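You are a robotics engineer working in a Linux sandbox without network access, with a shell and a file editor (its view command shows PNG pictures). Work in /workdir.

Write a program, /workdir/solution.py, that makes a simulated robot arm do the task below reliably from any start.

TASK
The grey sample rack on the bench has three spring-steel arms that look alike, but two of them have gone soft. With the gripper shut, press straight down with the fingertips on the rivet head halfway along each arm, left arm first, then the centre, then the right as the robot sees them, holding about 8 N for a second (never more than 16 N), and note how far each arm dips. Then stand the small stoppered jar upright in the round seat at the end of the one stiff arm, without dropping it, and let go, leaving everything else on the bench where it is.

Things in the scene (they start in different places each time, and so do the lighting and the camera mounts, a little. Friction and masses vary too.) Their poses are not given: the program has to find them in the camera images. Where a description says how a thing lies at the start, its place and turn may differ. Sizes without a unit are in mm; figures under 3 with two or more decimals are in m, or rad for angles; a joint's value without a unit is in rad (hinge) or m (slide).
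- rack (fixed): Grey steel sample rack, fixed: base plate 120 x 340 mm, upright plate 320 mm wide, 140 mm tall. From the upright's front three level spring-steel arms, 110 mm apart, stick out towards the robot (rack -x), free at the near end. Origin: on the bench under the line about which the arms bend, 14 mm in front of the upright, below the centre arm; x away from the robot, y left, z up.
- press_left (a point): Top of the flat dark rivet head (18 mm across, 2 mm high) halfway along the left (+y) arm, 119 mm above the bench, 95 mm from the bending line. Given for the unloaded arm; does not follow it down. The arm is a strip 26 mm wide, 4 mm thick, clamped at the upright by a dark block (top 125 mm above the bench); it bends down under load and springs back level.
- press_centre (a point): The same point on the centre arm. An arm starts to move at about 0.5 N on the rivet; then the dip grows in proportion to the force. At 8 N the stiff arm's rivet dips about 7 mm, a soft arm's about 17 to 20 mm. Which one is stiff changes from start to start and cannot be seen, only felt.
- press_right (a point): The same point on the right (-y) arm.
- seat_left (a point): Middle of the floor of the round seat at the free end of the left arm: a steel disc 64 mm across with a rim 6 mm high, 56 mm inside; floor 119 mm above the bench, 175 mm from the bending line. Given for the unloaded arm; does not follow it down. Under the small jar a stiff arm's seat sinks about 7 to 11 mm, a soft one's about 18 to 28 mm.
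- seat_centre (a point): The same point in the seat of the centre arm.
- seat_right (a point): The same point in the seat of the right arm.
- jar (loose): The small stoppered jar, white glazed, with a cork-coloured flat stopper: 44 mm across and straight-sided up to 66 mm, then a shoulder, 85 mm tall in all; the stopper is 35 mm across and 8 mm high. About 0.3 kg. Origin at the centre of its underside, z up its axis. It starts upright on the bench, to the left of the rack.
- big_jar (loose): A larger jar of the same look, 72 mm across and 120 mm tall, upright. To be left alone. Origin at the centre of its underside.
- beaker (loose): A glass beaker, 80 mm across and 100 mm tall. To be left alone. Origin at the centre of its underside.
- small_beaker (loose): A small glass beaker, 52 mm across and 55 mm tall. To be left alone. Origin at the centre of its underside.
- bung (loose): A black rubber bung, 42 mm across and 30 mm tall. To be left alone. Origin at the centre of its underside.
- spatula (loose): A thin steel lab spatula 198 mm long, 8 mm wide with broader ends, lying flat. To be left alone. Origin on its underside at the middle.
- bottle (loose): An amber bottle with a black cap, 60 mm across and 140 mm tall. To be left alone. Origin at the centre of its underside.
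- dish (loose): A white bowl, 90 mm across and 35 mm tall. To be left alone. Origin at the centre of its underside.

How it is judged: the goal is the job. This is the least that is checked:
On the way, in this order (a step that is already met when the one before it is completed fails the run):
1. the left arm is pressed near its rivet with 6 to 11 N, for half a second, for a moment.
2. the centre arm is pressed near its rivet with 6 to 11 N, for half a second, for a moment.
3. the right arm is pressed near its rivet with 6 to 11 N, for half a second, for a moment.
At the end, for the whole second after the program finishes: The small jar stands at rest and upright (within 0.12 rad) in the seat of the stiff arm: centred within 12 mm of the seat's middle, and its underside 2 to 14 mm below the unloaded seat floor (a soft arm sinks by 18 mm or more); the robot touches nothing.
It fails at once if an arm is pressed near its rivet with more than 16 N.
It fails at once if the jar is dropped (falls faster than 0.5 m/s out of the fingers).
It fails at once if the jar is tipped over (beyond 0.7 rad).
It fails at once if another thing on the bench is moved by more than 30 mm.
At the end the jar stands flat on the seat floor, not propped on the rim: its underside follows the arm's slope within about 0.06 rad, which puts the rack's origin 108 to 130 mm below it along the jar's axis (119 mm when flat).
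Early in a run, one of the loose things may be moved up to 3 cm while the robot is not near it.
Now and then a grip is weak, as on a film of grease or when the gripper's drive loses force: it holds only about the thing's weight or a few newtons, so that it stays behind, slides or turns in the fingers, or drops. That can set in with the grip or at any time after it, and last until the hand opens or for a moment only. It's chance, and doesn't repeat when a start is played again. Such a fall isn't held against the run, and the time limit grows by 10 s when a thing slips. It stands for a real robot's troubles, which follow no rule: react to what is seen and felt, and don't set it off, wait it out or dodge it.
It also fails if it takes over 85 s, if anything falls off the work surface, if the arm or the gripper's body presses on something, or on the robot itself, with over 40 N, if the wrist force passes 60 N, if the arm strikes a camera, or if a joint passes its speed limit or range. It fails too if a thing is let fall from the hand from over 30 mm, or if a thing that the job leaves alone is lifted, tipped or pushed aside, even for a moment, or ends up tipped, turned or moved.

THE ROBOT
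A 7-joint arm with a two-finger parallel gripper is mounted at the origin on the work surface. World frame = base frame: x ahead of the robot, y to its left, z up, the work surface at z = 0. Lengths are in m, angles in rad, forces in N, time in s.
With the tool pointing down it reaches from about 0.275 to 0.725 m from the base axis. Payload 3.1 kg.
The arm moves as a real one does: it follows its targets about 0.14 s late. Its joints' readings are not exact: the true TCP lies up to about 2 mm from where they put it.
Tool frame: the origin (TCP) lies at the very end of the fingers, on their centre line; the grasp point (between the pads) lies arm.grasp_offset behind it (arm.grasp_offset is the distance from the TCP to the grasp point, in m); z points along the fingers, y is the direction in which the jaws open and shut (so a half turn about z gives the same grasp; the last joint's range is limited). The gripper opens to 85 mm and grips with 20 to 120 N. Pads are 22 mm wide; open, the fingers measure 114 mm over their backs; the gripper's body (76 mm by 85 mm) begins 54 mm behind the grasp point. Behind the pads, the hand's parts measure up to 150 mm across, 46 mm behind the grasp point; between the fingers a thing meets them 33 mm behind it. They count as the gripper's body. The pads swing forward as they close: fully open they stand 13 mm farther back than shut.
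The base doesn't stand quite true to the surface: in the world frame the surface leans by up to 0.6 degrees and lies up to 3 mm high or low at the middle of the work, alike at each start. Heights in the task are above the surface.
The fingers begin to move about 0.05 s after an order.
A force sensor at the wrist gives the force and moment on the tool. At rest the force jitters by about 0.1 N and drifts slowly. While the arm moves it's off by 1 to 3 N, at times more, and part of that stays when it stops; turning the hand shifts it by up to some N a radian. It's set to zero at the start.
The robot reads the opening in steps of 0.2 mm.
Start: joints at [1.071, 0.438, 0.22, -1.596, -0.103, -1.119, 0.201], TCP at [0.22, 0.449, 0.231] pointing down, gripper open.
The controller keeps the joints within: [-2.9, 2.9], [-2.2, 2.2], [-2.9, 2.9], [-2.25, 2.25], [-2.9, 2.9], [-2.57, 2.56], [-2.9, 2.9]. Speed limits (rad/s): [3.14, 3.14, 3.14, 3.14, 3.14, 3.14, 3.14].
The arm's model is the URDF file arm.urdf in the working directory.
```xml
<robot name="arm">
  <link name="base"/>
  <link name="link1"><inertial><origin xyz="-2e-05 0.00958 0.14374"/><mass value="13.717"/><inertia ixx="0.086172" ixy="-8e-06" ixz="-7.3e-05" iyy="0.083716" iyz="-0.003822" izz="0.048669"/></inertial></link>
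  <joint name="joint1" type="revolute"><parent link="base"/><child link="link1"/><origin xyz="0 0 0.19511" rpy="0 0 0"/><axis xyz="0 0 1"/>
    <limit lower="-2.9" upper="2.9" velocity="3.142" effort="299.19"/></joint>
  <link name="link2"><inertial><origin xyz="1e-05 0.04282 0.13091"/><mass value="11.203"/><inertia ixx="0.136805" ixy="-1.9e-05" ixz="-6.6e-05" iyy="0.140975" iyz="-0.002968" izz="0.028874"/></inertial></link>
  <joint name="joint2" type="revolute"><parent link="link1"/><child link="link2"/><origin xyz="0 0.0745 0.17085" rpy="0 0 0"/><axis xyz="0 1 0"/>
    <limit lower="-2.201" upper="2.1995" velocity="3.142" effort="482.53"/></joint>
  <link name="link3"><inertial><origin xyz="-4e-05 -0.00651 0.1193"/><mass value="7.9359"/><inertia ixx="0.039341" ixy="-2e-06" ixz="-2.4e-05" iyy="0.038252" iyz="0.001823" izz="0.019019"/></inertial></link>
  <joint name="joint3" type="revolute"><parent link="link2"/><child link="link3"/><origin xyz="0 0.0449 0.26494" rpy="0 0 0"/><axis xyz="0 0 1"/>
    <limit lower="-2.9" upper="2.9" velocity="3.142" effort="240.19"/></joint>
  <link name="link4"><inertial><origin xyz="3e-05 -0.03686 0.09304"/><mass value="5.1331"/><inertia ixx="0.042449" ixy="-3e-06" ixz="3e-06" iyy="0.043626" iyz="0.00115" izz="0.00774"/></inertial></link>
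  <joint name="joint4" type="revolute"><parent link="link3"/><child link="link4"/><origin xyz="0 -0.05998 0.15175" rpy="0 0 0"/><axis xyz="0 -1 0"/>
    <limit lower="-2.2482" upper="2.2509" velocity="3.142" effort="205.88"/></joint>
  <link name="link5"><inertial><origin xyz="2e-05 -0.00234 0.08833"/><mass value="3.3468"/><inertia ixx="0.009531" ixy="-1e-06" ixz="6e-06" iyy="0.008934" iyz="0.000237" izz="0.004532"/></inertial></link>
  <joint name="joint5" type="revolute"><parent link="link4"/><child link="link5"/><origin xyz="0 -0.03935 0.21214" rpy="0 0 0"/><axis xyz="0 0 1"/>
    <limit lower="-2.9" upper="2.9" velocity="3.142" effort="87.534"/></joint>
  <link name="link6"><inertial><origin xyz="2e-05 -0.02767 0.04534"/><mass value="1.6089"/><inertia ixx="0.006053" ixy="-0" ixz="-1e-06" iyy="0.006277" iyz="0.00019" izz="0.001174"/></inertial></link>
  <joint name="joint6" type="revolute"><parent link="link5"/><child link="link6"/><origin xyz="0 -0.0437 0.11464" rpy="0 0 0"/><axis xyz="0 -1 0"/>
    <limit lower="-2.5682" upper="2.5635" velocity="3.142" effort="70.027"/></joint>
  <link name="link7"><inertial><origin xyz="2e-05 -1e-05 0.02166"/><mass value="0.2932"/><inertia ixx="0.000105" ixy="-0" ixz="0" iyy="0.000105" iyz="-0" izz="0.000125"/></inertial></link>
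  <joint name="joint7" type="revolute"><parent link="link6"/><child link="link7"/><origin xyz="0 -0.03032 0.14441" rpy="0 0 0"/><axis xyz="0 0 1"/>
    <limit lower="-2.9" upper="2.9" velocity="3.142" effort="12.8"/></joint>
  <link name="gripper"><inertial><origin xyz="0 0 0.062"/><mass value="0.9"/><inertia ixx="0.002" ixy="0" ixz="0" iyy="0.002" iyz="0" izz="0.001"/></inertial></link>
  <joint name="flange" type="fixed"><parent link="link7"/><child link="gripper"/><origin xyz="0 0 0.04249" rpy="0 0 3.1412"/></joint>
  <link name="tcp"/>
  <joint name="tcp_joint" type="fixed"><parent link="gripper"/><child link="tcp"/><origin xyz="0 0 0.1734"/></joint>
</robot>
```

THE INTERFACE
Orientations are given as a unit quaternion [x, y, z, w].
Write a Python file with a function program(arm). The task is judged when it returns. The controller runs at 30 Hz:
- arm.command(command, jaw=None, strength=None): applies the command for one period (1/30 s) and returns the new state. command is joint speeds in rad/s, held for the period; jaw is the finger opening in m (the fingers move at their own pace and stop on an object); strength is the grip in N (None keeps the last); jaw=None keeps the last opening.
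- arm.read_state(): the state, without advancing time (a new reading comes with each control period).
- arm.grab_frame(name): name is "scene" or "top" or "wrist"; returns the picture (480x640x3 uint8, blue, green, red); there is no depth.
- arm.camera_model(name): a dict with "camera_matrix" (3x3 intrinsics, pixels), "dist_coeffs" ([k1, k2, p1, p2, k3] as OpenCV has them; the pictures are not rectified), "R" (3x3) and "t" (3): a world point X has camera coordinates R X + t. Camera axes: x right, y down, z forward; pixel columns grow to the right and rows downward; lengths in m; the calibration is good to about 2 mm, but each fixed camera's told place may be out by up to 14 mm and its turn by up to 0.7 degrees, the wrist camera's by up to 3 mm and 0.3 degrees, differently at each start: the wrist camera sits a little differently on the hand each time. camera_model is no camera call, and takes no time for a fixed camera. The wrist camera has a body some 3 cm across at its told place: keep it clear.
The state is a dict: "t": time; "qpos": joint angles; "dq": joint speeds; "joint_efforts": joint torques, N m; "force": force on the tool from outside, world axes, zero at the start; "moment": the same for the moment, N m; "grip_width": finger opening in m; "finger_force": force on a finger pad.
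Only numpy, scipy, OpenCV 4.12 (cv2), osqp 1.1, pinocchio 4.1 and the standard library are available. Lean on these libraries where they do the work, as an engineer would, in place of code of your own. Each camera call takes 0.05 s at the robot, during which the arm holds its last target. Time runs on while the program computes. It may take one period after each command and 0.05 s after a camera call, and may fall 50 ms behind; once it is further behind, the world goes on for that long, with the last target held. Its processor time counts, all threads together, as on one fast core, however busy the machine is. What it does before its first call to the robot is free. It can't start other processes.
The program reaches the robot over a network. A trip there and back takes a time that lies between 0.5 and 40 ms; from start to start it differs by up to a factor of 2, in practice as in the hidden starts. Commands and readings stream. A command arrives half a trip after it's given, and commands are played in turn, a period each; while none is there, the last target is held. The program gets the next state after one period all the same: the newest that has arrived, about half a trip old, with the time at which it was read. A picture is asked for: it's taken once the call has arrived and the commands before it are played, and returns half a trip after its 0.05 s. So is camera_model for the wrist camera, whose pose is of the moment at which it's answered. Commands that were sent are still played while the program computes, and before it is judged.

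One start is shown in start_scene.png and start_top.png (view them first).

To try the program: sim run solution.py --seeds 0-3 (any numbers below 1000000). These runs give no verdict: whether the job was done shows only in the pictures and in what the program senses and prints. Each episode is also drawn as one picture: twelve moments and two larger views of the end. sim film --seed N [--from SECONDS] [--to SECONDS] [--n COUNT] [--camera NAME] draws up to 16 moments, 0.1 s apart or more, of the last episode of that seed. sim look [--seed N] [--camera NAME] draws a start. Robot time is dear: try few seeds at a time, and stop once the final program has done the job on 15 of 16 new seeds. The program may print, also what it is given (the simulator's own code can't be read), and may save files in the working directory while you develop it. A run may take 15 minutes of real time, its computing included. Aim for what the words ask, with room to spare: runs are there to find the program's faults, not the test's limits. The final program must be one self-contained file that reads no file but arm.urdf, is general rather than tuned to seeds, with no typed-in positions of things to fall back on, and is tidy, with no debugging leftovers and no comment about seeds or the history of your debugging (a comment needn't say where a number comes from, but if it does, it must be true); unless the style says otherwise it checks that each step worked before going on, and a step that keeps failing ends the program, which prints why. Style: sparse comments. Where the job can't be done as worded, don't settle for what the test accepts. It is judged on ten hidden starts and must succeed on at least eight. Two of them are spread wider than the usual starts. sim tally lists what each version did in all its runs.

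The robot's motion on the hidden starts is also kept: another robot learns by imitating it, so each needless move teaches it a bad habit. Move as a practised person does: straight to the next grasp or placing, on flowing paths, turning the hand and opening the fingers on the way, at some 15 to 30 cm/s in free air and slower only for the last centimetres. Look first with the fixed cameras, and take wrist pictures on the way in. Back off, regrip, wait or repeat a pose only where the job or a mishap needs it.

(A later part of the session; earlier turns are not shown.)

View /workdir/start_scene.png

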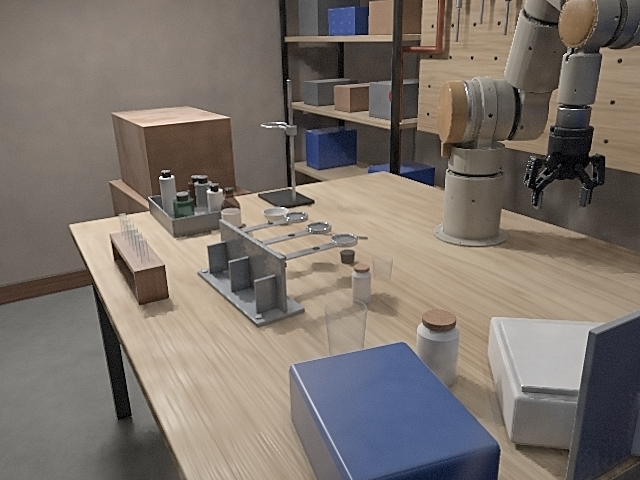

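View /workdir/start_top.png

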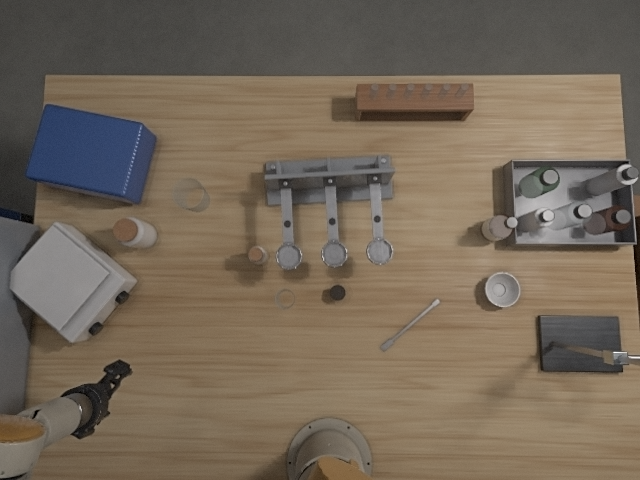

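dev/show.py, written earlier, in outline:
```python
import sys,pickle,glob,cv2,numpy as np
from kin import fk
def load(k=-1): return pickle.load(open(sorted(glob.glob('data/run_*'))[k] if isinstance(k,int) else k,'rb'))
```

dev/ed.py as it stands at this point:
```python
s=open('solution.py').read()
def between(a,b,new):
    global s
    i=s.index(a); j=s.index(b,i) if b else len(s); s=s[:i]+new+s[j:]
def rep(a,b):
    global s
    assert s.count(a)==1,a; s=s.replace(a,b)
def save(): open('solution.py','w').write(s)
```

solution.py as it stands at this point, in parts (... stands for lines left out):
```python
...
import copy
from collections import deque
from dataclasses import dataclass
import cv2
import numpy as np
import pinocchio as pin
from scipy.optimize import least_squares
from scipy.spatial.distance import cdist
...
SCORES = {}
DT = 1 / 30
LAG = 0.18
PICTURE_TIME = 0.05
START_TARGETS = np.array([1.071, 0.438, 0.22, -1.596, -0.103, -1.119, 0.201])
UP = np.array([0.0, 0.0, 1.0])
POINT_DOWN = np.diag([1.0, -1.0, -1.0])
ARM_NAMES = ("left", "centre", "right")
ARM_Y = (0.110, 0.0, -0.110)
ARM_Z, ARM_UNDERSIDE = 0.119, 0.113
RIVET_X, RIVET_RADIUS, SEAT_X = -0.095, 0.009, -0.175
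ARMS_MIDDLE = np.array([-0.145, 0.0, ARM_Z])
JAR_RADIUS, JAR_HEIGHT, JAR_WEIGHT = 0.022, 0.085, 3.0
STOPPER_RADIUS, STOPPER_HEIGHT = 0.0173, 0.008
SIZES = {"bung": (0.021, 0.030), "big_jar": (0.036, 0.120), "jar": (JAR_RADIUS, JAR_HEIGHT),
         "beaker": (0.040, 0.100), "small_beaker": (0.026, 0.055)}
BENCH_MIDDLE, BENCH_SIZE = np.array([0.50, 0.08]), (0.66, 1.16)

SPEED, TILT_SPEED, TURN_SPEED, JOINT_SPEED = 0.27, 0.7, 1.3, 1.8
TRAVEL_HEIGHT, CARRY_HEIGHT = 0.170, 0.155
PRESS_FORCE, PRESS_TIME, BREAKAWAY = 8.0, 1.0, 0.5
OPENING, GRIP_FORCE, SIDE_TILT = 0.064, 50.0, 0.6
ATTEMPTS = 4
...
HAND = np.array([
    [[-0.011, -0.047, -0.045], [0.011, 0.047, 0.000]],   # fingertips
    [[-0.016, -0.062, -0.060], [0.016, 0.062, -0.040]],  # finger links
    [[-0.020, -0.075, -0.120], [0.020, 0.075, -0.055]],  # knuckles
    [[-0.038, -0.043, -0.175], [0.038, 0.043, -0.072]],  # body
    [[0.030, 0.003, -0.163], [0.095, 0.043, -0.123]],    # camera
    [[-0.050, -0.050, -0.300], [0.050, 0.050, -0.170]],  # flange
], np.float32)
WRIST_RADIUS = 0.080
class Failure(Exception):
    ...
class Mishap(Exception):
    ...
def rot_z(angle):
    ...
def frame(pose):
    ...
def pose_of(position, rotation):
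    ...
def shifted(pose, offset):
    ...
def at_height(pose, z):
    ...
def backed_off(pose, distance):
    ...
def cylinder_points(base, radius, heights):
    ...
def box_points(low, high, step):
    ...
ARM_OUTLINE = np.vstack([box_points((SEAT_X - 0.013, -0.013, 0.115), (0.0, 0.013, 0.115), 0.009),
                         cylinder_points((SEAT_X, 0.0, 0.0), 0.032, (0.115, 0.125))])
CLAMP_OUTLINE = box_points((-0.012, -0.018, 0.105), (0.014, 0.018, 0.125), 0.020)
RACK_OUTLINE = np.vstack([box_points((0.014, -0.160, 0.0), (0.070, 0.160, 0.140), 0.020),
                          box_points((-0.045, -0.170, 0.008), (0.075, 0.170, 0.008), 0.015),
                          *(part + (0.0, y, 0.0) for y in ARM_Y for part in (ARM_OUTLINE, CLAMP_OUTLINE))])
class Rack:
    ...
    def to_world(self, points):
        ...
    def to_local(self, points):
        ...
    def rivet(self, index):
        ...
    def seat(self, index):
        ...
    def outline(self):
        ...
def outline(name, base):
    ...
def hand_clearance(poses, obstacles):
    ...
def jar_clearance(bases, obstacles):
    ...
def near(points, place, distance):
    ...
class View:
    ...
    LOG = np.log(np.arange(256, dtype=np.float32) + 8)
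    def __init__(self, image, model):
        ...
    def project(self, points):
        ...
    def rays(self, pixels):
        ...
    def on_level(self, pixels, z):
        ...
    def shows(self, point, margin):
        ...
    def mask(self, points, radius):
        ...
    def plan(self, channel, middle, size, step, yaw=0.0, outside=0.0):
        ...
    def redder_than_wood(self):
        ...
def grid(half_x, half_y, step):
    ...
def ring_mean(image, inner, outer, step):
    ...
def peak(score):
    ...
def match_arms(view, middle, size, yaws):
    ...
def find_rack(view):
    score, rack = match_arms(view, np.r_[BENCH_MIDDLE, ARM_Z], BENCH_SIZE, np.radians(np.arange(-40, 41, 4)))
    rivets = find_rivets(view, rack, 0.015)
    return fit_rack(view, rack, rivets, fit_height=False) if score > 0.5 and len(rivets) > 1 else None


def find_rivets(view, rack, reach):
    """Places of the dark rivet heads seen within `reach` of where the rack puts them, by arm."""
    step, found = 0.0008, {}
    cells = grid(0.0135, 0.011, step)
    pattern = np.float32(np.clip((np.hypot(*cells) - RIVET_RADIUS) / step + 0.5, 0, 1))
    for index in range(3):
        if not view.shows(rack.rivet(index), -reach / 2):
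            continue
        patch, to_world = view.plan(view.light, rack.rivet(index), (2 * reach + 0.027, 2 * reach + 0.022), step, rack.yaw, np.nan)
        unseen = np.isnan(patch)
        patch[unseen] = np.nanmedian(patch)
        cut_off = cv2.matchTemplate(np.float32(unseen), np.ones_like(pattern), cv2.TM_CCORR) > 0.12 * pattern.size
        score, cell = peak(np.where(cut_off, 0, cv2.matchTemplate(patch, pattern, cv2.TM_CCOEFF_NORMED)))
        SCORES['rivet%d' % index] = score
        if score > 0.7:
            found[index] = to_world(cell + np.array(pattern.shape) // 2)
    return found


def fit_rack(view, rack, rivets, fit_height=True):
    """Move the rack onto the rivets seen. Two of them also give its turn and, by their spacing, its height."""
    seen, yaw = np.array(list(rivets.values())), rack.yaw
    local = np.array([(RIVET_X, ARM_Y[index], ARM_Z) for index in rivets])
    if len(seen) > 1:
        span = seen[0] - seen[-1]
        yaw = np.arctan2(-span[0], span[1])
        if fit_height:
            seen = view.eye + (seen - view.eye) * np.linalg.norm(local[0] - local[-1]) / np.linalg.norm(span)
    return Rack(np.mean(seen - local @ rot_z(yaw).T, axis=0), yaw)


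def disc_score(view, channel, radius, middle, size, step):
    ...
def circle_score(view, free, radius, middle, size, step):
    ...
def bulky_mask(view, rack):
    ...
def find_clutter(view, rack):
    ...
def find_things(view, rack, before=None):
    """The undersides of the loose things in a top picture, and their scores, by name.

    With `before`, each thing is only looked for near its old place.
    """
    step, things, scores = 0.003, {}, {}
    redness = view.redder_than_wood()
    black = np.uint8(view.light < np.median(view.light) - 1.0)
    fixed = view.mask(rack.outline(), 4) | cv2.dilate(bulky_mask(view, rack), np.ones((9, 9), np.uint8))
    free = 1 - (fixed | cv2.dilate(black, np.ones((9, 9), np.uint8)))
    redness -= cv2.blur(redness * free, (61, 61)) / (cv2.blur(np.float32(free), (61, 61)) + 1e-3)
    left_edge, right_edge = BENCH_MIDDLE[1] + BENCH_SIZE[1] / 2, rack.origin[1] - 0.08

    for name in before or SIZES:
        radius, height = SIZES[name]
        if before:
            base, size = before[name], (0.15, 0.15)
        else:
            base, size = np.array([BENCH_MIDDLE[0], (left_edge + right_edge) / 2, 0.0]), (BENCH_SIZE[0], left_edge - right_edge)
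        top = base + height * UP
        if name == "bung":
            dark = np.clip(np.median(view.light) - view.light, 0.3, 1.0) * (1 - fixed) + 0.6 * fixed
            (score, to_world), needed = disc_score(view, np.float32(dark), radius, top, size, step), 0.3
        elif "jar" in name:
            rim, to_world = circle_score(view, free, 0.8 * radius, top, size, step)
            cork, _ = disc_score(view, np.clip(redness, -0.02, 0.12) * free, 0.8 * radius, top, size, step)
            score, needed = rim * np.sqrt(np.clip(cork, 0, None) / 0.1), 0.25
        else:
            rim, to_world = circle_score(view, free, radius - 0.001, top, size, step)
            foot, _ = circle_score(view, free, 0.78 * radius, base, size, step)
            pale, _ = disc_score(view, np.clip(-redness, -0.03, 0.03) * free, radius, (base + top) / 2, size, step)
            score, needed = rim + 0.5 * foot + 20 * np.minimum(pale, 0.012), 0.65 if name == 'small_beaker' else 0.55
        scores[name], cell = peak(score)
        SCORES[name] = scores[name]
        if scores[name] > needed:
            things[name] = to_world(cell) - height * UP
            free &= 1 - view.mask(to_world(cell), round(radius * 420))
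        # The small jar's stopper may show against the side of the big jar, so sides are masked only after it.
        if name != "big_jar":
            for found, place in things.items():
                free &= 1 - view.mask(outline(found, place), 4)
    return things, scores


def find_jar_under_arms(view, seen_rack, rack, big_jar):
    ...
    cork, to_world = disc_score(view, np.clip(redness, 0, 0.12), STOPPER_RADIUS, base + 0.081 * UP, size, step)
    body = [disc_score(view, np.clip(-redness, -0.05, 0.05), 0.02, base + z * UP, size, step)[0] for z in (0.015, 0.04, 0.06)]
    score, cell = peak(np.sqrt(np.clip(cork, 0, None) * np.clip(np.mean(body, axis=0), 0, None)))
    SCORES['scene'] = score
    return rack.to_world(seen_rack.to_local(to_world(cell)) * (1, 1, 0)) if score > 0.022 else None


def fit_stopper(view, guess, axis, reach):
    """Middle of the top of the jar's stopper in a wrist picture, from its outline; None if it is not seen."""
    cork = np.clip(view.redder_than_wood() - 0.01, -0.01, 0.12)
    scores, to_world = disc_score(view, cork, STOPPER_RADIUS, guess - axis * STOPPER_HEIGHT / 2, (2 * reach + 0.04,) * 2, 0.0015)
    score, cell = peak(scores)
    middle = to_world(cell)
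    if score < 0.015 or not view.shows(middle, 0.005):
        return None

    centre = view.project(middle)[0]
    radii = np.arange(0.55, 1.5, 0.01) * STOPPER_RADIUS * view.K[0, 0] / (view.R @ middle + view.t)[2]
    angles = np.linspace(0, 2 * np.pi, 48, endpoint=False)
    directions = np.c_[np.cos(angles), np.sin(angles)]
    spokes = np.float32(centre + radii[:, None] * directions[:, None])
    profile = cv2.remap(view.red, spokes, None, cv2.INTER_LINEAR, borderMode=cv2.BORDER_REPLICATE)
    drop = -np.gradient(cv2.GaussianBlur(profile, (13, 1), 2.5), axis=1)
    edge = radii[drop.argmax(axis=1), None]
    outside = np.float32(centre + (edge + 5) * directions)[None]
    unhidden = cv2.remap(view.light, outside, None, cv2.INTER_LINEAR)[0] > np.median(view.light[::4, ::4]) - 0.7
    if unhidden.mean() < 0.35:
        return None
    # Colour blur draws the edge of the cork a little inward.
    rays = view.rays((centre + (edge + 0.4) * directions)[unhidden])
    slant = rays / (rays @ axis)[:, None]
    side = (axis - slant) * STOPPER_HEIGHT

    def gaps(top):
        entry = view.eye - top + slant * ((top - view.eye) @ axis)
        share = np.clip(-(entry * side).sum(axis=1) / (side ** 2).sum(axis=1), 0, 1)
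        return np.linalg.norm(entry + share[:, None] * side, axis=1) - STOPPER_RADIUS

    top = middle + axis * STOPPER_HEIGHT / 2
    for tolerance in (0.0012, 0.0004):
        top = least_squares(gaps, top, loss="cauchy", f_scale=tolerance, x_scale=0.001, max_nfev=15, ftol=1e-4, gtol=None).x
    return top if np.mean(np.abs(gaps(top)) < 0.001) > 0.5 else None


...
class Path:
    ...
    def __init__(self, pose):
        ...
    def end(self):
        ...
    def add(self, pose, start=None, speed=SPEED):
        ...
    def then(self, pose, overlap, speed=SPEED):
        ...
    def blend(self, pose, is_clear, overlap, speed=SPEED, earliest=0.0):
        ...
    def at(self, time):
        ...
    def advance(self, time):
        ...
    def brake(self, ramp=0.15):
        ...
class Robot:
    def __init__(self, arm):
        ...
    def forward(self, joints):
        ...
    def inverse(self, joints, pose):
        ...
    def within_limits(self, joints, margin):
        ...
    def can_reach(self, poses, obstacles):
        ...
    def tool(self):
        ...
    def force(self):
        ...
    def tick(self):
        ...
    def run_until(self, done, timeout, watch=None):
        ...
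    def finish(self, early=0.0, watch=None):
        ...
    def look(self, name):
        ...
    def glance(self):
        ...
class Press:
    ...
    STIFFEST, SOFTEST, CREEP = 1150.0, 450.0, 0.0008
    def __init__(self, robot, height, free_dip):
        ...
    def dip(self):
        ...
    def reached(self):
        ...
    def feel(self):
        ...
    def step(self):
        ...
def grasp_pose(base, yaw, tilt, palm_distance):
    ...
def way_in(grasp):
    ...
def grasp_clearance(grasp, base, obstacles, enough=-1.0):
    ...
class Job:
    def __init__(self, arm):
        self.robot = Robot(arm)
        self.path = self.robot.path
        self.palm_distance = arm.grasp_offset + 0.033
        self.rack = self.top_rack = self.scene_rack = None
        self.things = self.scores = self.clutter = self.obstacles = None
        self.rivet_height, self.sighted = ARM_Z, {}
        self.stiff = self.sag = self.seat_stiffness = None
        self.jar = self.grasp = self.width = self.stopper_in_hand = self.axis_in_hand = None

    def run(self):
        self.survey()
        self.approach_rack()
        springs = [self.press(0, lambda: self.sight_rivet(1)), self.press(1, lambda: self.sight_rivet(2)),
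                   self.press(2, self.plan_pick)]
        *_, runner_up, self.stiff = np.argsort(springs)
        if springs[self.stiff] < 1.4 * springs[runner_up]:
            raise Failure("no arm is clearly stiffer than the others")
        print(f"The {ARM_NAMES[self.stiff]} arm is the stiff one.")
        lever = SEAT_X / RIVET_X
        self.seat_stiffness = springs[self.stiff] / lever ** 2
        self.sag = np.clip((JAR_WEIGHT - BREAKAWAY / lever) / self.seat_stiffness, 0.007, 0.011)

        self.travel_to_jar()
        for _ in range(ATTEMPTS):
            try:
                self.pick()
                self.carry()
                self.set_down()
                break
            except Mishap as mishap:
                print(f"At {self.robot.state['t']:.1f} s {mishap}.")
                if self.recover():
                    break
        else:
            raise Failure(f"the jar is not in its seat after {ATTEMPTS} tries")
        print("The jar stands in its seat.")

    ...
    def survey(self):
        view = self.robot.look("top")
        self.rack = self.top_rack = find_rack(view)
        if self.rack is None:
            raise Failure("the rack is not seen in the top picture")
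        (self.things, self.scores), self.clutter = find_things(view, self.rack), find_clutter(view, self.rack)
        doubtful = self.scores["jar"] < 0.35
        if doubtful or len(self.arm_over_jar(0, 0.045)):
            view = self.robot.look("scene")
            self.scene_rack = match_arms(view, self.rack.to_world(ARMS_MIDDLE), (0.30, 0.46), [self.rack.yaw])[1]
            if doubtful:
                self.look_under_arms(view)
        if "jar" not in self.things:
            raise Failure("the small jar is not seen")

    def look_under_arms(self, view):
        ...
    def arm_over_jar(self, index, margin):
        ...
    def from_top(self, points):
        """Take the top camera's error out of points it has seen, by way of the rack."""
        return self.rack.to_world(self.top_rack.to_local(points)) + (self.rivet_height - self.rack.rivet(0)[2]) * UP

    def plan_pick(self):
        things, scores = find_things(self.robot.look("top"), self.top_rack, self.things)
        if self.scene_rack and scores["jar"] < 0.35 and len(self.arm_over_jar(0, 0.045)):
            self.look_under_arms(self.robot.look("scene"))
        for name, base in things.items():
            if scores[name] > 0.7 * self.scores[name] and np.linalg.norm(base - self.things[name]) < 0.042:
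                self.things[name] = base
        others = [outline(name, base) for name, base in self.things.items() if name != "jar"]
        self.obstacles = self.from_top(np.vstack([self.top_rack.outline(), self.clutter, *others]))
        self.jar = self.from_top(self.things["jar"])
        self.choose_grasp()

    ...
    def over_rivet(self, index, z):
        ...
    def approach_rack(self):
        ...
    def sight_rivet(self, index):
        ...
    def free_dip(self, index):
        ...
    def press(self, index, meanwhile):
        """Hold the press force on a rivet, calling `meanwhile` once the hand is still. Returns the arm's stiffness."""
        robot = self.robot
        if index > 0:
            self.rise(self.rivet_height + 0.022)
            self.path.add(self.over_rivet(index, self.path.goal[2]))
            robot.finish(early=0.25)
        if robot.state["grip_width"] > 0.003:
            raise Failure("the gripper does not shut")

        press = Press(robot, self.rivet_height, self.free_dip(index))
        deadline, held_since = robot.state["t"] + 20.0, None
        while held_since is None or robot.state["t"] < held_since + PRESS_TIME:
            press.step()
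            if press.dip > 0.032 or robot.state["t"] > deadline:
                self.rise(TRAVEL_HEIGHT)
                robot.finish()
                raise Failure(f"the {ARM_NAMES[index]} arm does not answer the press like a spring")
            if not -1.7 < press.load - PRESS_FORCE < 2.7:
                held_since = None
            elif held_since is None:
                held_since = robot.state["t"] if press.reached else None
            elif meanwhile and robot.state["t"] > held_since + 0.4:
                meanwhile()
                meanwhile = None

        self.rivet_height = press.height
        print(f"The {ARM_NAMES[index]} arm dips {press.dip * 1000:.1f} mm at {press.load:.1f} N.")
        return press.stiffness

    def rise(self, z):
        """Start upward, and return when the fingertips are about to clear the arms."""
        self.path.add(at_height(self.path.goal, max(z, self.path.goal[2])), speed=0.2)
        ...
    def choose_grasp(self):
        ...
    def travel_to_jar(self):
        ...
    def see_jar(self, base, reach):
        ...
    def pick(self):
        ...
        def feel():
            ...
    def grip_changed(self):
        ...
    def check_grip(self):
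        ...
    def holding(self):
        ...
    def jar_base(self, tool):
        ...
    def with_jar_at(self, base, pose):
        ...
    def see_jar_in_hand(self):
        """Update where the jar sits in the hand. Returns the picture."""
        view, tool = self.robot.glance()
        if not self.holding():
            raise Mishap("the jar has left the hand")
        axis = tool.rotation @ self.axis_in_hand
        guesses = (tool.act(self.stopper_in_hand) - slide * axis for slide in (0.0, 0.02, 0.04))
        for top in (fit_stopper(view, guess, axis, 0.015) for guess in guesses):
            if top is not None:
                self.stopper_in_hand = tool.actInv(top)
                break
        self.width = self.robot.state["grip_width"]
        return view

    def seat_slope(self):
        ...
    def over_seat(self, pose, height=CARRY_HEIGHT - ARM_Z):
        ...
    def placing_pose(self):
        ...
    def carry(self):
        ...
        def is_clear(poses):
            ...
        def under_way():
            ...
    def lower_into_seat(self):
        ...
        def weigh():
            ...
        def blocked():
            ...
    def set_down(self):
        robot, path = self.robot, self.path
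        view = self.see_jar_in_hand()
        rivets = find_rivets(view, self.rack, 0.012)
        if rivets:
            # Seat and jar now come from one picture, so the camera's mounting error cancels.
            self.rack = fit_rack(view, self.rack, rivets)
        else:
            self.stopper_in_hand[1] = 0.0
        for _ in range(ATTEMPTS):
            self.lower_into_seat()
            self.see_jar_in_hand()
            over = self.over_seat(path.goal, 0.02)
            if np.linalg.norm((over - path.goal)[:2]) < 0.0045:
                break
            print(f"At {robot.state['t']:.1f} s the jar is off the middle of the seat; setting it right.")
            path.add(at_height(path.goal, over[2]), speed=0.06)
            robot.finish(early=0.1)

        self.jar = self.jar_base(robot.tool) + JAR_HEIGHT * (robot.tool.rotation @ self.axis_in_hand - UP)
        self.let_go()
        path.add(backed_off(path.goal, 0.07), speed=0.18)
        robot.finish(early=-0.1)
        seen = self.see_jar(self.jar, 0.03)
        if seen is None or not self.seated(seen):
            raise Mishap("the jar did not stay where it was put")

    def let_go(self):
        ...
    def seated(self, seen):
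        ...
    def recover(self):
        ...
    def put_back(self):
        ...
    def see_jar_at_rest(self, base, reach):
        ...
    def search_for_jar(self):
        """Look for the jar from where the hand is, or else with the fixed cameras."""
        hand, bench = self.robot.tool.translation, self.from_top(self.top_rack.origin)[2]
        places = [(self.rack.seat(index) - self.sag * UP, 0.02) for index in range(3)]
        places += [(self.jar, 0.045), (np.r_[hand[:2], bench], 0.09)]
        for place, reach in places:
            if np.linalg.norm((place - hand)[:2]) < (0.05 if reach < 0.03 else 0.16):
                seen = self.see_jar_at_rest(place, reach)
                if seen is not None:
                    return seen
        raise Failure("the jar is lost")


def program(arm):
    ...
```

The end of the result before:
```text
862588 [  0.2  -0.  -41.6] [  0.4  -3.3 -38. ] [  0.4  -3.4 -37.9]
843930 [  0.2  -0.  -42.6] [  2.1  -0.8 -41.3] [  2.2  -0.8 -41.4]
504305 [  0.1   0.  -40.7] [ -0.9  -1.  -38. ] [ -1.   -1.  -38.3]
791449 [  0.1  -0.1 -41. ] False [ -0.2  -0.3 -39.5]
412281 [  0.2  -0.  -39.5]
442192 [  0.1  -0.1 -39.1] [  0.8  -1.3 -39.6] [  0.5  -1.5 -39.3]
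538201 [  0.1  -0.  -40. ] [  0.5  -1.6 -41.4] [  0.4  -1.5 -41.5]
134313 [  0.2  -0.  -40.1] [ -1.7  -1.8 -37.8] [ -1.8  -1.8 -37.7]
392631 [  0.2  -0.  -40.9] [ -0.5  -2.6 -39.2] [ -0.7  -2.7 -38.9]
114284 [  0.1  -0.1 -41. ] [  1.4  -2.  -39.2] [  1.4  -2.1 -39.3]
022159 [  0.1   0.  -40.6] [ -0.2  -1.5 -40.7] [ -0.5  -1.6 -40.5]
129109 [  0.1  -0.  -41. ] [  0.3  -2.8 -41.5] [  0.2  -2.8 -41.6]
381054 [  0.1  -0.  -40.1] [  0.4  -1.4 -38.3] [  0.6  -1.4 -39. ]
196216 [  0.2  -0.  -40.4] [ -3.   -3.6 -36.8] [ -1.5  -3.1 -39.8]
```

```bash
cd /workdir && cat > dev/t_hand2.py <<'E'
import sys,time,glob; sys.path[:0]=['.','dev']
import solution
from solution import *; from show import load,fk
np.set_printoptions(precision=1,suppress=True)
ims=[]
orig=View.rays
def spy(s,p): s.last=np.array(p); return orig(s,p)
View.rays=spy
for key in sys.argv[1:]:
    f=glob.glob('data/run_*%s.pkl'%key)[0]
    d=load(f); wm=d['models']['wrist']; mount=pin.SE3(wm['R'],wm['t'])*fk(d['pics'][0][2]['qpos']); row=[]
    S=[l[0] for l in d['log']]; g=[s for s in S if s['finger_force']>30]
    G=fk(g[0]['qpos']); ax=G.rotation.T@UP; P=G.actInv(np.r_[G.translation[:2],0.084])
    for n,im,b,a,k in d['pics']:
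        if n!='wrist' or a['finger_force']<30: continue
        T=fk(b['qpos']); C=mount*T.inverse(); v=View(im,{**wm,'R':C.rotation,'t':C.translation}); v.last=[]
        p=fit_stopper(v,T.act(P),T.rotation@ax,0.015); print(key,p is not None and T.actInv(p)*1e3,np.exp(np.median(v.light))-8)
        im=cv2.resize(im[280:,120:340],None,fx=2,fy=2); r=cv2.resize(cv2.cvtColor(np.uint8(np.clip(v.red*500,0,255))[280:,120:340],cv2.COLOR_GRAY2BGR),None,fx=2,fy=2)
        for q in v.last: cv2.circle(im,tuple(((q-(120,280))*2).round().astype(int).tolist()),2,(0,255,0),-1)
        ims+=[im,r]
cv2.imwrite('m.png',np.vstack([np.hstack(ims[i:i+4]) for i in range(0,len(ims),4)]))
E
python dev/t_hand2.py 196216 791449 114284
```

View /workdir/m.png

```text
196216 [ -3.   -3.6 -36.8] 117.00001
196216 [ -1.5  -3.1 -39.8] 114.99999
791449 False 117.00001
791449 [ -0.2  -0.3 -39.5] 123.000015
114284 [  1.4  -2.  -39.2] 101.000015
114284 [  1.4  -2.1 -39.3] 107.00001
```

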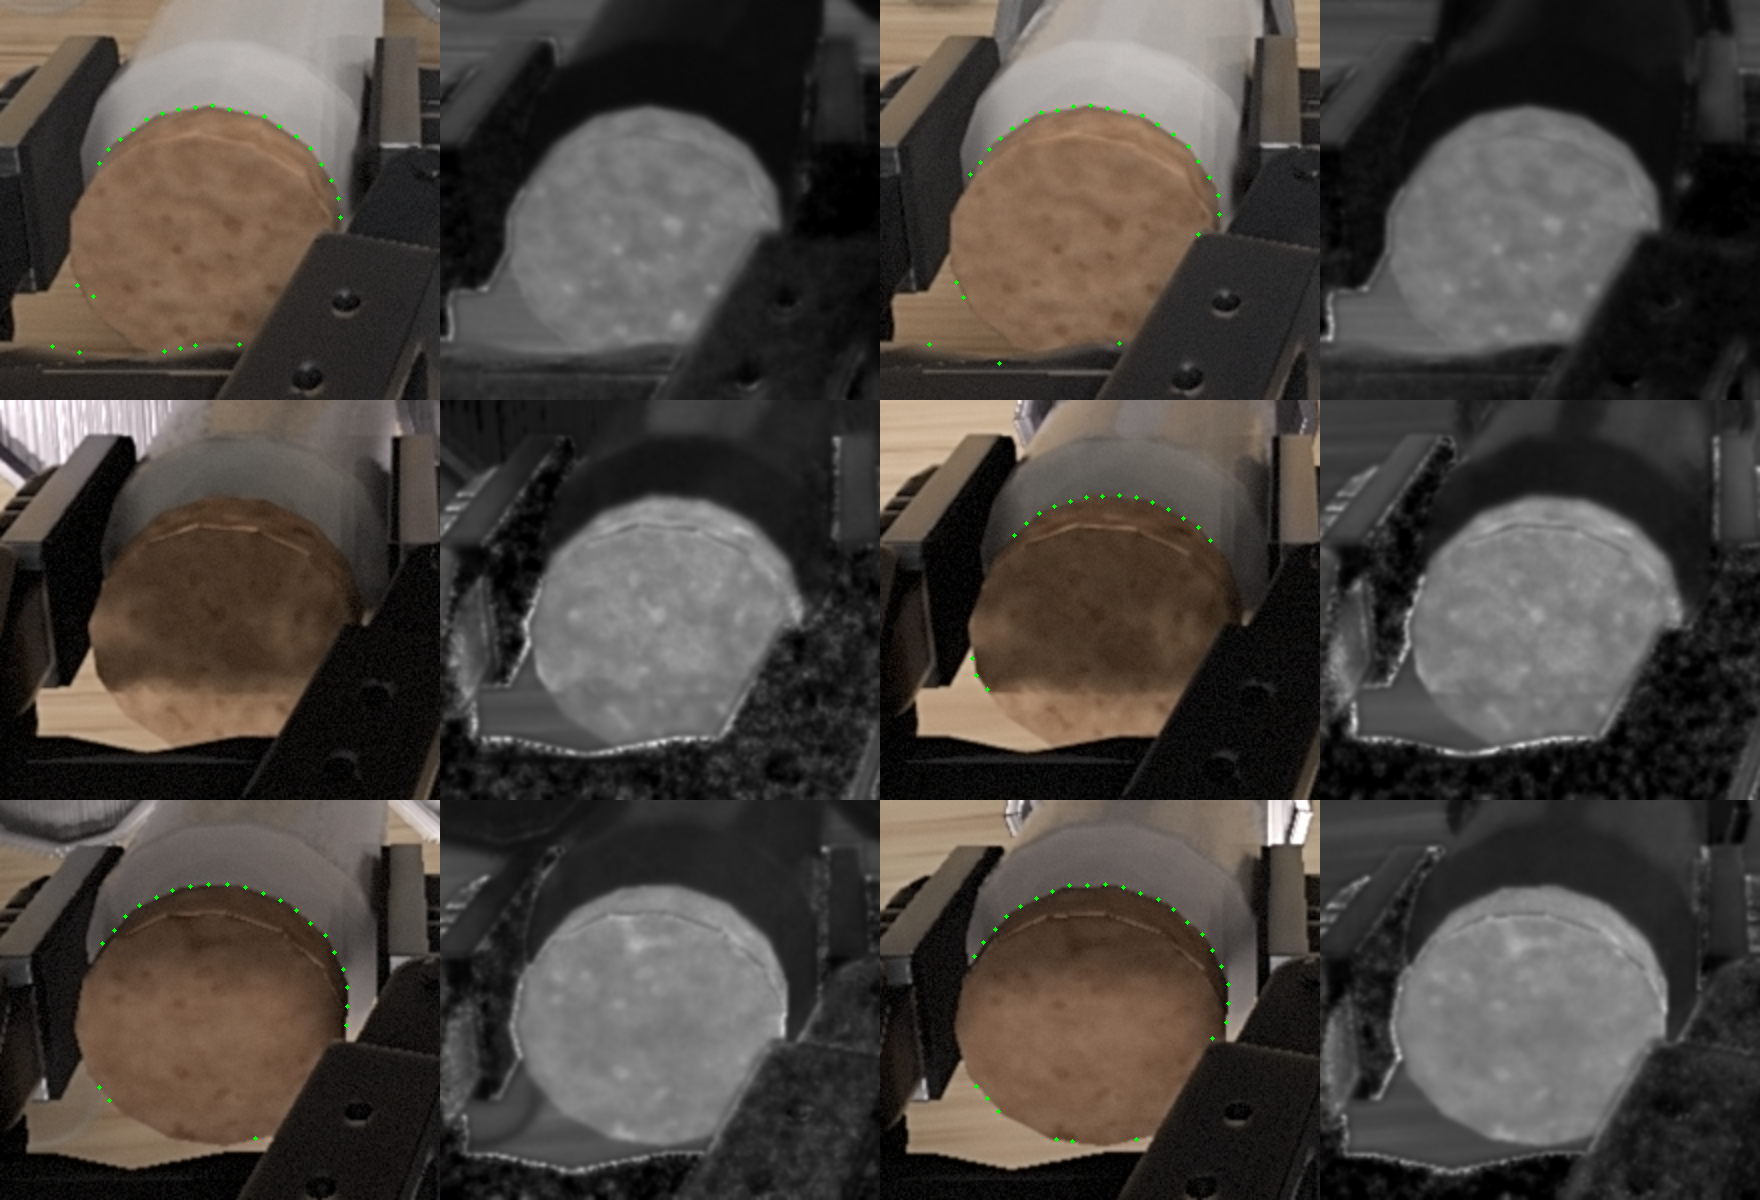

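```bash
cd /workdir && cat > dev/e15.py <<'E'
from ed import *
between('''    edge = radii[drop.argmax''','''    slant = rays /''','''    # Colour blur draws the edge of the cork a little inward.
    rays = view.rays(centre + (radii[drop.argmax(axis=1), None] + 0.4) * directions)
''')
rep('def fit_stopper(view, guess, axis, reach):','def fit_stopper(view, guess, axis, reach, held=False):')
rep('''    angles = np.linspace(0, 2 * np.pi, 48, endpoint=False)
''','''    # The hand hides the lower right of a held stopper.
    angles = np.radians(np.arange(150, 350, 5) if held else np.arange(0, 360, 7.5))
''')
rep('fit_stopper(view, guess, axis, 0.015)','fit_stopper(view, guess, axis, 0.015, held=True)')
save()
E
PYTHONPATH=dev python dev/e15.py; sed -i 's/T.rotation@ax,0.015)/T.rotation@ax,0.015,True)/; /ax\[2\]>-0.99/d' dev/t_hand.py;  python dev/t_hand.py
```

```text
862588 [  0.2  -0.  -41.6] [  2.5  -2.7 -42.1] [  2.1  -2.9 -41.4]
843930 [  0.2  -0.  -42.6] [  3.6  -0.4 -44.4] [  4.   -0.3 -45.3]
504305 [  0.1   0.  -40.7] [  0.6  -0.6 -41.2] [  0.9  -0.4 -42.1]
252390 [-12.5   0.  -29.6] [-10.6   0.1 -33.2] [-10.6   0.1 -33.4]
791449 [  0.1  -0.1 -41. ] [  1.9   0.2 -43.6] [  1.7   0.2 -43.2]
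412281 [  0.2  -0.  -39.5]
224506 [ 52.1  -0.  -24.3] [ 48.9  -1.1 -32.6] [ 48.9  -1.  -32.9]
923781 [ 31.8  -0.  -31.8] [ 28.1  -1.5 -35.8] [ 28.2  -1.4 -36.1]
428855 [ 48.4  -0.  -34. ] [ 44.1  -1.1 -42. ] [ 44.   -1.1 -42. ]
405561 [ 17.1   0.  -29.6] [ 14.1  -0.4 -36.4] [ 14.   -0.5 -36.2]
717786 [ -9.6  -0.1 -35.7] [ -6.5  -2.  -36.4] [ -6.2  -1.8 -37.2]
442192 [  0.1  -0.1 -39.1] [  1.8  -1.1 -41.4] [  1.6  -1.2 -41.3]
150591 [ 48.8  -0.  -34.2] [ 43.5  -2.9 -43.8] [ 43.5  -2.4 -44.1]
538201 [  0.1  -0.  -40. ] [  2.1  -1.2 -44.4] [  1.5  -1.2 -43.6]
771174 [-16.7   0.1 -29. ] [-13.4  -1.4 -32.7] [-13.7  -1.6 -32.1]
167641 [ 49.   -0.  -34.3] [ 43.3  -2.9 -44.3] [ 43.4  -2.3 -45. ]
644434 [ 48.7  -0.  -34.1] [ 44.6  -1.6 -40.4] [ 44.6  -1.6 -40.4]
134313 [  0.2  -0.  -40.1] [ -0.3  -1.5 -40.5] [ -0.7  -1.6 -39.9]
392631 [  0.2  -0.  -40.9] [  0.9  -2.3 -41.9] [  1.5  -2.  -43.3]
114284 [  0.1  -0.1 -41. ] [  3.1  -1.6 -42.8] [  2.9  -1.6 -42.5]
022159 [  0.1   0.  -40.6] [  1.   -1.1 -43.2] [  1.1  -1.  -43.5]
129109 [  0.1  -0.  -41. ] [  2.   -2.2 -44.9] [  2.1  -2.1 -45.4]
381054 [  0.1  -0.  -40.1] [  1.4  -1.2 -40.4] [  1.7  -1.  -41.3]
196216 [  0.2  -0.  -40.4] [  0.   -2.5 -42.9] [  0.1  -2.5 -43. ]
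```

```bash
cd /workdir && cat > dev/t_hand3.py <<'E'
import sys,time,glob; sys.path[:0]=['.','dev']
import solution
from solution import *; from show import load,fk
np.set_printoptions(precision=1,suppress=True)
for f in sorted(glob.glob('data/run_*'))[1:]:
    d=load(f); wm=d['models']['wrist']; mount=pin.SE3(wm['R'],wm['t'])*fk(d['pics'][0][2]['qpos']); row=[]
    S=[l[0] for l in d['log']]; g=[s for s in S if s['finger_force']>30]
    if not g: continue
    G=fk(g[0]['qpos']); ax=G.rotation.T@UP
    pre=[p for p in d['pics'] if p[0]=='wrist' and p[3]['t']<g[0]['t']][-1]
    n,im,b,a,k=pre; sh=np.clip(1-0.05/(a['t']-b['t']),0,1); T=fk((1-sh)*b['qpos']+sh*a['qpos']); C=mount*T.inverse(); v=View(im,{**wm,'R':C.rotation,'t':C.translation})
    P=fit_stopper(v,np.r_[G.act(-0.018*UP)[:2],0.084],UP,0.03)
    if P is None: continue
    P=G.actInv(v.on_level(v.project(P),0.084)[0]); 
    for n,im,b,a,k in d['pics']:
        if n!='wrist' or a['finger_force']<30: continue
        T=fk(b['qpos']); C=mount*T.inverse(); v=View(im,{**wm,'R':C.rotation,'t':C.translation})
        for h in (False,True):
            p=fit_stopper(v,T.act(P),T.rotation@ax,0.015,h); row.append(str(p is not None and (T.actInv(p)-P)*1e3))
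        break
    print(f[-10:-4],'tilt %.0f'%np.degrees(np.arccos(-ax[2])),P*1e3,*row)
E
python dev/t_hand3.py
```

```text
862588 tilt 0 [ -0.5   1.7 -41.6] [ 1.2 -5.2  3.4] [ 2.5 -4.6  0.5]
843930 tilt 0 [  0.8   2.9 -42.6] [ 1.6 -3.9  1. ] [ 2.8 -3.4 -1.7]
504305 tilt 0 [ -1.4  -0.  -40.7] [ 1.1 -0.9  1.7] [ 2.1 -0.5 -0.5]
252390 tilt 23 [-13.3  -1.  -29.2] [ 2.1  0.7 -3.1] [ 2.5  1.1 -3.7]
791449 tilt 0 [ -1.1   1.3 -41. ] [ 0.4 -2.6  3.1] [ 2.7 -1.1 -2.1]
412281 tilt 0 [ -1.9   0.1 -39.5]
224506 tilt 65 [ 47.5   0.4 -34.2] [ 1.3 -1.8  2.5] [ 1.4 -1.5  1.3]
923781 tilt 45 [ 27.2  -0.  -36.4] [ 0.8 -1.6  1. ] [ 0.9 -1.4  0.5]
428855 tilt 55 [ 43.6   0.1 -40.9] [ 0.3 -1.5 -0.1] [ 0.5 -1.2 -1.3]
405561 tilt 30 [ 11.8  -0.7 -32.7] [ 1.9 -0.  -2.4] [ 2.2  0.1 -3.3]
717786 tilt 15 [ -6.7   1.2 -36.5] [ 0.1 -3.2  0. ] [ 0.1 -3.2  0.2]
442192 tilt 0 [ -1.5   0.4 -39.1] [ 2.3 -2.  -0.3] [ 3.2 -1.5 -2.1]
150591 tilt 55 [ 42.3   0.2 -43.4] [ 1.1 -3.2  0.1] [ 1.2 -3.1 -0.5]
538201 tilt 0 [ -1.8  -0.1 -40. ] [ 2.7 -1.6 -1.8] [ 3.8 -1.2 -4.2]
771174 tilt 30 [-13.4  -0.9 -31. ] [-0.5 -0.9 -1. ] [-0.1 -0.5 -1.6]
167641 tilt 55 [ 42.1   0.2 -44.2] [ 1.2 -3.1  0.3] [ 1.2 -3.1 -0.3]
644434 tilt 55 [ 43.7   0.  -41.3] [ 0.8 -1.8  1.5] [ 0.9 -1.6  0.8]
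134313 tilt 0 [ -1.2   0.8 -40.1] [ 4.5 -0.7 -7.9] [ 1.1 -2.3 -0.6]
392631 tilt 0 [ -0.8   0.9 -40.9] [ 0.6 -3.6  1.4] [ 1.7 -3.2 -1.1]
114284 tilt 0 [  0.4   2.3 -41. ] [ 2.3 -4.1 -0.6] [ 2.8 -3.8 -1.8]
022159 tilt 0 [ -1.8  -0.4 -40.6] [ 1.7 -1.2 -0.1] [ 3.1 -0.6 -3.2]
129109 tilt 0 [ -1.2   0.5 -41. ] [ 1.3 -3.7  0.2] [ 3.1 -2.7 -3.8]
381054 tilt 0 [  0.4   2.2 -40.1] [ 0.2 -3.8  1.3] [ 1.  -3.4 -0.3]
196216 tilt 0 [ -2.4  -0.2 -40.4] [-3.5 -6.3  9. ] [ 2.2 -2.4 -2.1]
```

```bash
cd /workdir && cp solution.py dev/solution_dbg.py && cat > dev/e16.py <<'E'
import ed, re
from ed import *
ed.s = re.sub(r"\n *SCORES[^\n]*", "", ed.s)
rep('''return fit_rack(view, rack, rivets, fit_height=False) if''','''return fit_rack(view, rack, rivets) if''')
rep('''def fit_rack(view, rack, rivets, fit_height=True):''','''def fit_rack(view, rack, rivets, fit_height=False):''')
rep('''            # Seat and jar now come from one picture, so the camera's mounting error cancels.
            self.rack = fit_rack(view, self.rack, rivets)''','''            # Seat and jar now come from one picture, so the camera's mounting error cancels.
            self.rack = fit_rack(view, self.rack, rivets, fit_height=True)''')
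rep('''        self.rivet_height, self.sighted = ARM_Z, {}
''','''        self.start, self.sighted = self.path.goal, {}
''')
rep('''    def run(self):
''','''    @property
    def rivet_height(self):
        return self.rack.origin[2] + ARM_Z

    def run(self):
''')
rep('''        self.rivet_height = press.height
''','''        self.rack = Rack(np.r_[self.rack.origin[:2], press.height - ARM_Z], self.rack.yaw)
''')
rep(''' + (self.rivet_height - self.rack.rivet(0)[2]) * UP''','')
rep('''        """Look for the jar from where the hand is, or else with the fixed cameras."""
        hand, bench = self.robot.tool.translation, self.from_top(self.top_rack.origin)[2]
''','''        """Look for the jar from where the hand is, or else with the top camera and the hand out of its way."""
        hand, bench = self.robot.tool.translation, self.rack.origin[2]
''')
rep('''        raise Failure("the jar is lost")
''','''        self.path.add(at_height(self.path.goal, max(self.path.goal[2], self.start[2])))
        self.path.then(self.start, 0.3)
        self.robot.finish()
        things, scores = find_things(self.robot.look("top"), self.top_rack)
        if scores["jar"] < SURE_OF_JAR:
            raise Failure("the jar is not seen standing anywhere")
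        return self.from_top(things["jar"])
''')
rep('''self.scores["jar"] < 0.35''','''self.scores["jar"] < SURE_OF_JAR''')
rep('''and scores["jar"] < 0.35''','''and scores["jar"] < SURE_OF_JAR''')
rep('''BENCH_MIDDLE, BENCH_SIZE =''','''LEAST_SCORES = {"bung": 0.3, "big_jar": 0.25, "jar": 0.25, "beaker": 0.55, "small_beaker": 0.65}
SURE_OF_JAR = 0.35
BENCH_MIDDLE, BENCH_SIZE =''')
between('''    left_edge, right_edge =''','''            things[name] = to_world''','''    left, right = BENCH_MIDDLE[1] + BENCH_SIZE[1] / 2, rack.origin[1] - 0.08
    everywhere = np.array([BENCH_MIDDLE[0], (left + right) / 2, 0.0]), (BENCH_SIZE[0], left - right)

    for name in before or SIZES:
        radius, height = SIZES[name]
        base, size = (before[name], (0.15, 0.15)) if before else everywhere
        top = base + height * UP
        if name == "bung":
            dark = np.clip(np.median(view.light) - view.light, 0.3, 1.0) * (1 - fixed) + 0.6 * fixed
            score, to_world = disc_score(view, np.float32(dark), radius, top, size, step)
        elif "jar" in name:
            rim, to_world = circle_score(view, free, 0.8 * radius, top, size, step)
            cork, _ = disc_score(view, np.clip(redness, -0.02, 0.12) * free, 0.8 * radius, top, size, step)
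            score = rim * np.sqrt(np.clip(cork, 0, None) / 0.1)
        else:
            rim, to_world = circle_score(view, free, radius - 0.001, top, size, step)
            foot, _ = circle_score(view, free, 0.78 * radius, base, size, step)
            pale, _ = disc_score(view, np.clip(-redness, -0.03, 0.03) * free, radius, (base + top) / 2, size, step)
            score = rim + 0.5 * foot + 20 * np.minimum(pale, 0.012)
        scores[name], cell = peak(score)
        if scores[name] > LEAST_SCORES[name]:
''')
save()
E
PYTHONPATH=dev python dev/e16.py; grep -n SCORES solution.py; awk 'length>120{print FNR": "$0}' solution.py; python -m pyflakes solution.py 2>&1 | head; python - <<'E'
import ast,re
s=open('/workdir/solution.py').read(); t=ast.parse(s)
names=set()
for n in ast.walk(t):
    if isinstance(n,(ast.FunctionDef,ast.ClassDef)): names.add(n.name)
    if isinstance(n,ast.Name) and isinstance(n.ctx,ast.Store): names.add(n.id)
    if isinstance(n,ast.Attribute) and isinstance(n.ctx,ast.Store): names.add(n.attr)
    if isinstance(n,ast.alias): names.add(n.asname or n.name)
print([n for n in names if len(re.findall(r'\b'+re.escape(n)+r'\b',s))<2])
E
```

```text
30:LEAST_SCORES = {"bung": 0.3, "big_jar": 0.25, "jar": 0.25, "beaker": 0.55, "small_beaker": 0.65}
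339:        if scores[name] > LEAST_SCORES[name]:
252:         patch, to_world = view.plan(view.light, rack.rivet(index), (2 * reach + 0.027, 2 * reach + 0.022), step, rack.yaw, np.nan)
289:     score = cv2.filter2D((xx - yy) * weight, -1, ring * np.cos(doubled)) + cv2.filter2D(2 * xy * weight, -1, ring * np.sin(doubled))
359:     body = [disc_score(view, np.clip(-redness, -0.05, 0.05), 0.02, base + z * UP, size, step)[0] for z in (0.015, 0.04, 0.06)]
367:     scores, to_world = disc_score(view, cork, STOPPER_RADIUS, guess - axis * STOPPER_HEIGHT / 2, (2 * reach + 0.04,) * 2, 0.0015)
393:         top = least_squares(gaps, top, loss="cauchy", f_scale=tolerance, x_scale=0.001, max_nfev=15, ftol=1e-4, gtol=None).x
411:         cruise = max(np.linalg.norm(change[:3]) / speed, np.linalg.norm(change[3:5]) / TILT_SPEED, abs(change[5]) / TURN_SPEED)
421:         """Add a stroke as early as `is_clear` allows for the poses on the way, and `overlap` before the end at the latest."""
479:         return np.all((joints > self.model.lowerPositionLimit + margin) & (joints < self.model.upperPositionLimit - margin))
492:             if cdist(wrist, obstacles).min() < WRIST_RADIUS or np.hypot(*wrist[0][:2]) < 0.25 or links[4].translation[2] < 0.3:
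702:         return near(ARM_OUTLINE + (0.0, ARM_Y[index], 0.0), self.top_rack.to_local(self.things["jar"]), STOPPER_RADIUS + margin)
['program']
```

```bash
cd /workdir && cat > dev/e17.py <<'E'
from ed import *
rep('''        patch, to_world = view.plan(view.light, rack.rivet(index), (2 * reach + 0.027, 2 * reach + 0.022), step, rack.yaw, np.nan)
''','''        patch, to_world = view.plan(view.light, rack.rivet(index), size, step, rack.yaw, np.nan)
''')
rep('''    step, found = 0.0008, {}
''','''    step, size, found = 0.0008, (2 * reach + 0.027, 2 * reach + 0.022), {}
''')
rep('''    score = cv2.filter2D((xx - yy) * weight, -1, ring * np.cos(doubled)) + cv2.filter2D(2 * xy * weight, -1, ring * np.sin(doubled))
''','''    score = (cv2.filter2D((xx - yy) * weight, -1, ring * np.cos(doubled))
             + cv2.filter2D(2 * xy * weight, -1, ring * np.sin(doubled)))
''')
rep('''    body = [disc_score(view, np.clip(-redness, -0.05, 0.05), 0.02, base + z * UP, size, step)[0] for z in (0.015, 0.04, 0.06)]
''','''    white = np.clip(-redness, -0.05, 0.05)
    body = [disc_score(view, white, 0.02, base + z * UP, size, step)[0] for z in (0.015, 0.04, 0.06)]
''')
rep('''    scores, to_world = disc_score(view, cork, STOPPER_RADIUS, guess - axis * STOPPER_HEIGHT / 2, (2 * reach + 0.04,) * 2, 0.0015)
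''','''    size = (2 * reach + 0.04,) * 2
    scores, to_world = disc_score(view, cork, STOPPER_RADIUS, guess - axis * STOPPER_HEIGHT / 2, size, 0.0015)
''')
rep('''x_scale=0.001, max_nfev=15, ftol=1e-4, gtol=None).x''','''x_scale=0.001,
                            max_nfev=15, ftol=1e-4, gtol=None).x''')
rep('''np.linalg.norm(change[3:5]) / TILT_SPEED, abs(change[5]) / TURN_SPEED)''','''np.linalg.norm(change[3:5]) / TILT_SPEED,
                     abs(change[5]) / TURN_SPEED)''')
rep('''"""Add a stroke as early as `is_clear` allows for the poses on the way, and `overlap` before the end at the latest."""''','''"""Add a stroke as early as `is_clear` allows, and `overlap` before the end at the latest."""''')
rep('''        return np.all((joints > self.model.lowerPositionLimit + margin) & (joints < self.model.upperPositionLimit - margin))
''','''        return np.min([joints - self.model.lowerPositionLimit, self.model.upperPositionLimit - joints]) > margin
''')
rep('''            if cdist(wrist, obstacles).min() < WRIST_RADIUS or np.hypot(*wrist[0][:2]) < 0.25 or links[4].translation[2] < 0.3:
''','''            cramped = np.hypot(*wrist[0][:2]) < 0.25 or links[4].translation[2] < 0.3
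            if cramped or cdist(wrist, obstacles).min() < WRIST_RADIUS:
''')
rep('''        return near(ARM_OUTLINE + (0.0, ARM_Y[index], 0.0), self.top_rack.to_local(self.things["jar"]), STOPPER_RADIUS + margin)
''','''        jar = self.top_rack.to_local(self.things["jar"])
        return near(ARM_OUTLINE + (0.0, ARM_Y[index], 0.0), jar, STOPPER_RADIUS + margin)
''')
save()
E
PYTHONPATH=dev python dev/e17.py; awk 'length>120{print FNR": "$0}' solution.py
for s in 203 207 84 300; do (cat solution.py dev/rec.py > dev/traced_$s.py; sim run dev/traced_$s.py --seeds $s > dev/out_$s.txt 2>&1 &) ; done; sleep 100; while pgrep -f "sim run" >/dev/null; do sleep 3; done; tail -n 30 dev/out_{203,207,84,300}.txt
```

```text
==> dev/out_203.txt <==
seed 203: ran (21.01 s, 0.27 s of it while the program computed)
  peaks (forces smoothed over 0.04 s; joint_speed as a share of its limit): {'wrist_N': 10.15, 'joint_speed': 0.29}
  printed:
      first yaw -3.39 top -3.37
    The left arm dips 15.3 mm at 8.0 N.
      sighted [1, 2] yaw -3.57
    The centre arm dips 17.6 mm at 8.0 N.
      [10.5] grasp yaw 75 tilt 23 gap 17
    The right arm dips 7.1 mm at 8.0 N.
    The right arm is the stiff one.
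      [13.1] see_jar [-2.1 -3.4  0. ] in rack [-158.3  164.1    0.8]
      [16.8] in hand [-11.7  -0.6 -28.1] Fz -2.8
      [18.5] in hand [-11.3  -0.5 -28.9] Fz -0.0
      [19.7] see_jar [-0.2  0.7  0. ] in rack [-179.  -108.7  113.3]
      [19.7] seat error [0.3 1.3 3.1] sag 8.7
      last yaw -3.14
    The jar stands in its seat.
      presses (pads): ['1.7s med 7.9 max 8.1', '1.7s med 7.9 max 8.2', '1.6s med 7.9 max 8.0']
      data/run_1799223937863840906.pkl
seed 203 drawn, picture: /workdir/pics/film_42_203.png
1 run

==> dev/out_207.txt <==
seed 207: ran (20.42 s, 0.21 s of it while the program computed)
  peaks (forces smoothed over 0.04 s; joint_speed as a share of its limit): {'wrist_N': 12.78, 'joint_speed': 0.21}
  printed:
      first yaw 1.50 top 1.30
    The left arm dips 7.1 mm at 8.0 N.
      sighted [1, 2] yaw 1.13
    The centre arm dips 17.4 mm at 8.0 N.
      [10.5] grasp yaw 0 tilt 0 gap 35
    The right arm dips 15.5 mm at 8.0 N.
    The left arm is the stiff one.
      [13.3] see_jar [ 0.4 -3.6  0. ] in rack [-240.4  352.7    0. ]
      [16.2] in hand [  0.   -2.5 -43. ] Fz -3.5
      [17.9] in hand [  0.   -2.4 -43.2] Fz 0.9
      [19.1] see_jar [-0.6  0.5  0. ] in rack [-179.5  110.5  112.7]
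      [19.1] seat error [-0.3  0.5  2.6] sag 8.8
      last yaw 1.38
    The jar stands in its seat.
      presses (pads): ['1.6s med 8.0 max 8.0', '1.7s med 7.9 max 8.1', '1.6s med 7.9 max 8.1']
      data/run_1799223933788501551.pkl
seed 207 drawn, picture: /workdir/pics/film_40_207.png
1 run

==> dev/out_84.txt <==
seed 84: ran (25.02 s, 0.33 s of it while the program computed)
  peaks (forces smoothed over 0.04 s; joint_speed as a share of its limit): {'wrist_N': 10.16, 'joint_speed': 0.57}
  printed:
      first yaw 5.79 top 5.26
    The left arm dips 13.4 mm at 7.8 N.
      sighted [1, 2] yaw 5.46
    The centre arm dips 17.2 mm at 7.9 N.
      [12.9] grasp yaw -75 tilt -45 gap 15
    The right arm dips 7.0 mm at 8.0 N.
    The right arm is the stiff one.
      [16.1] see_jar [-10.4  -3.    0. ] in rack [-195.2  139.6    0.7]
      [20.5] in hand [ 22.2  -0.9 -32.5] Fz -4.2
      [22.6] in hand [ 22.4  -0.8 -32.8] Fz -0.1
      [23.7] see_jar [ 0.9 -0.8  0. ] in rack [-178.3 -110.8  110.2]
      [23.7] seat error [ 1.  -0.7  0. ] sag 8.7
      last yaw 5.46
    The jar stands in its seat.
      presses (pads): ['3.4s med 6.6 max 7.8', '1.7s med 7.9 max 8.1', '1.6s med 7.9 max 8.0']
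      data/run_1799223941592974393.pkl
seed 84 drawn, picture: /workdir/pics/film_41_84.png
1 run

==> dev/out_300.txt <==
seed 300: ran (21.38 s, 0.21 s of it while the program computed)
  peaks (forces smoothed over 0.04 s; joint_speed as a share of its limit): {'wrist_N': 11.97, 'joint_speed': 0.2}
  printed:
      first yaw -1.24 top -1.71
    The left arm dips 7.1 mm at 8.0 N.
      sighted [1, 2] yaw -1.66
    The centre arm dips 15.8 mm at 8.0 N.
      [10.8] grasp yaw 0 tilt 0 gap 1000
    The right arm dips 16.8 mm at 8.0 N.
    The left arm is the stiff one.
      [13.9] see_jar [-5.9 -0.5  0. ] in rack [-3.053e+02  4.427e+02  2.000e-01]
      [17.2] in hand [  1.5   0.7 -44.3] Fz -3.9
      [18.9] in hand [  0.5   0.3 -42.7] Fz 0.4
      [20.0] see_jar [-1.  -0.2  0. ] in rack [-180.6  110.4  110.9]
      [20.1] seat error [-1.4  0.4  0.7] sag 8.8
      last yaw -1.10
    The jar stands in its seat.
      presses (pads): ['1.6s med 7.9 max 8.0', '1.8s med 7.9 max 8.2', '1.6s med 7.9 max 8.3']
      data/run_1799223936029572014.pkl
seed 300 drawn, picture: /workdir/pics/film_43_300.png
1 run
```

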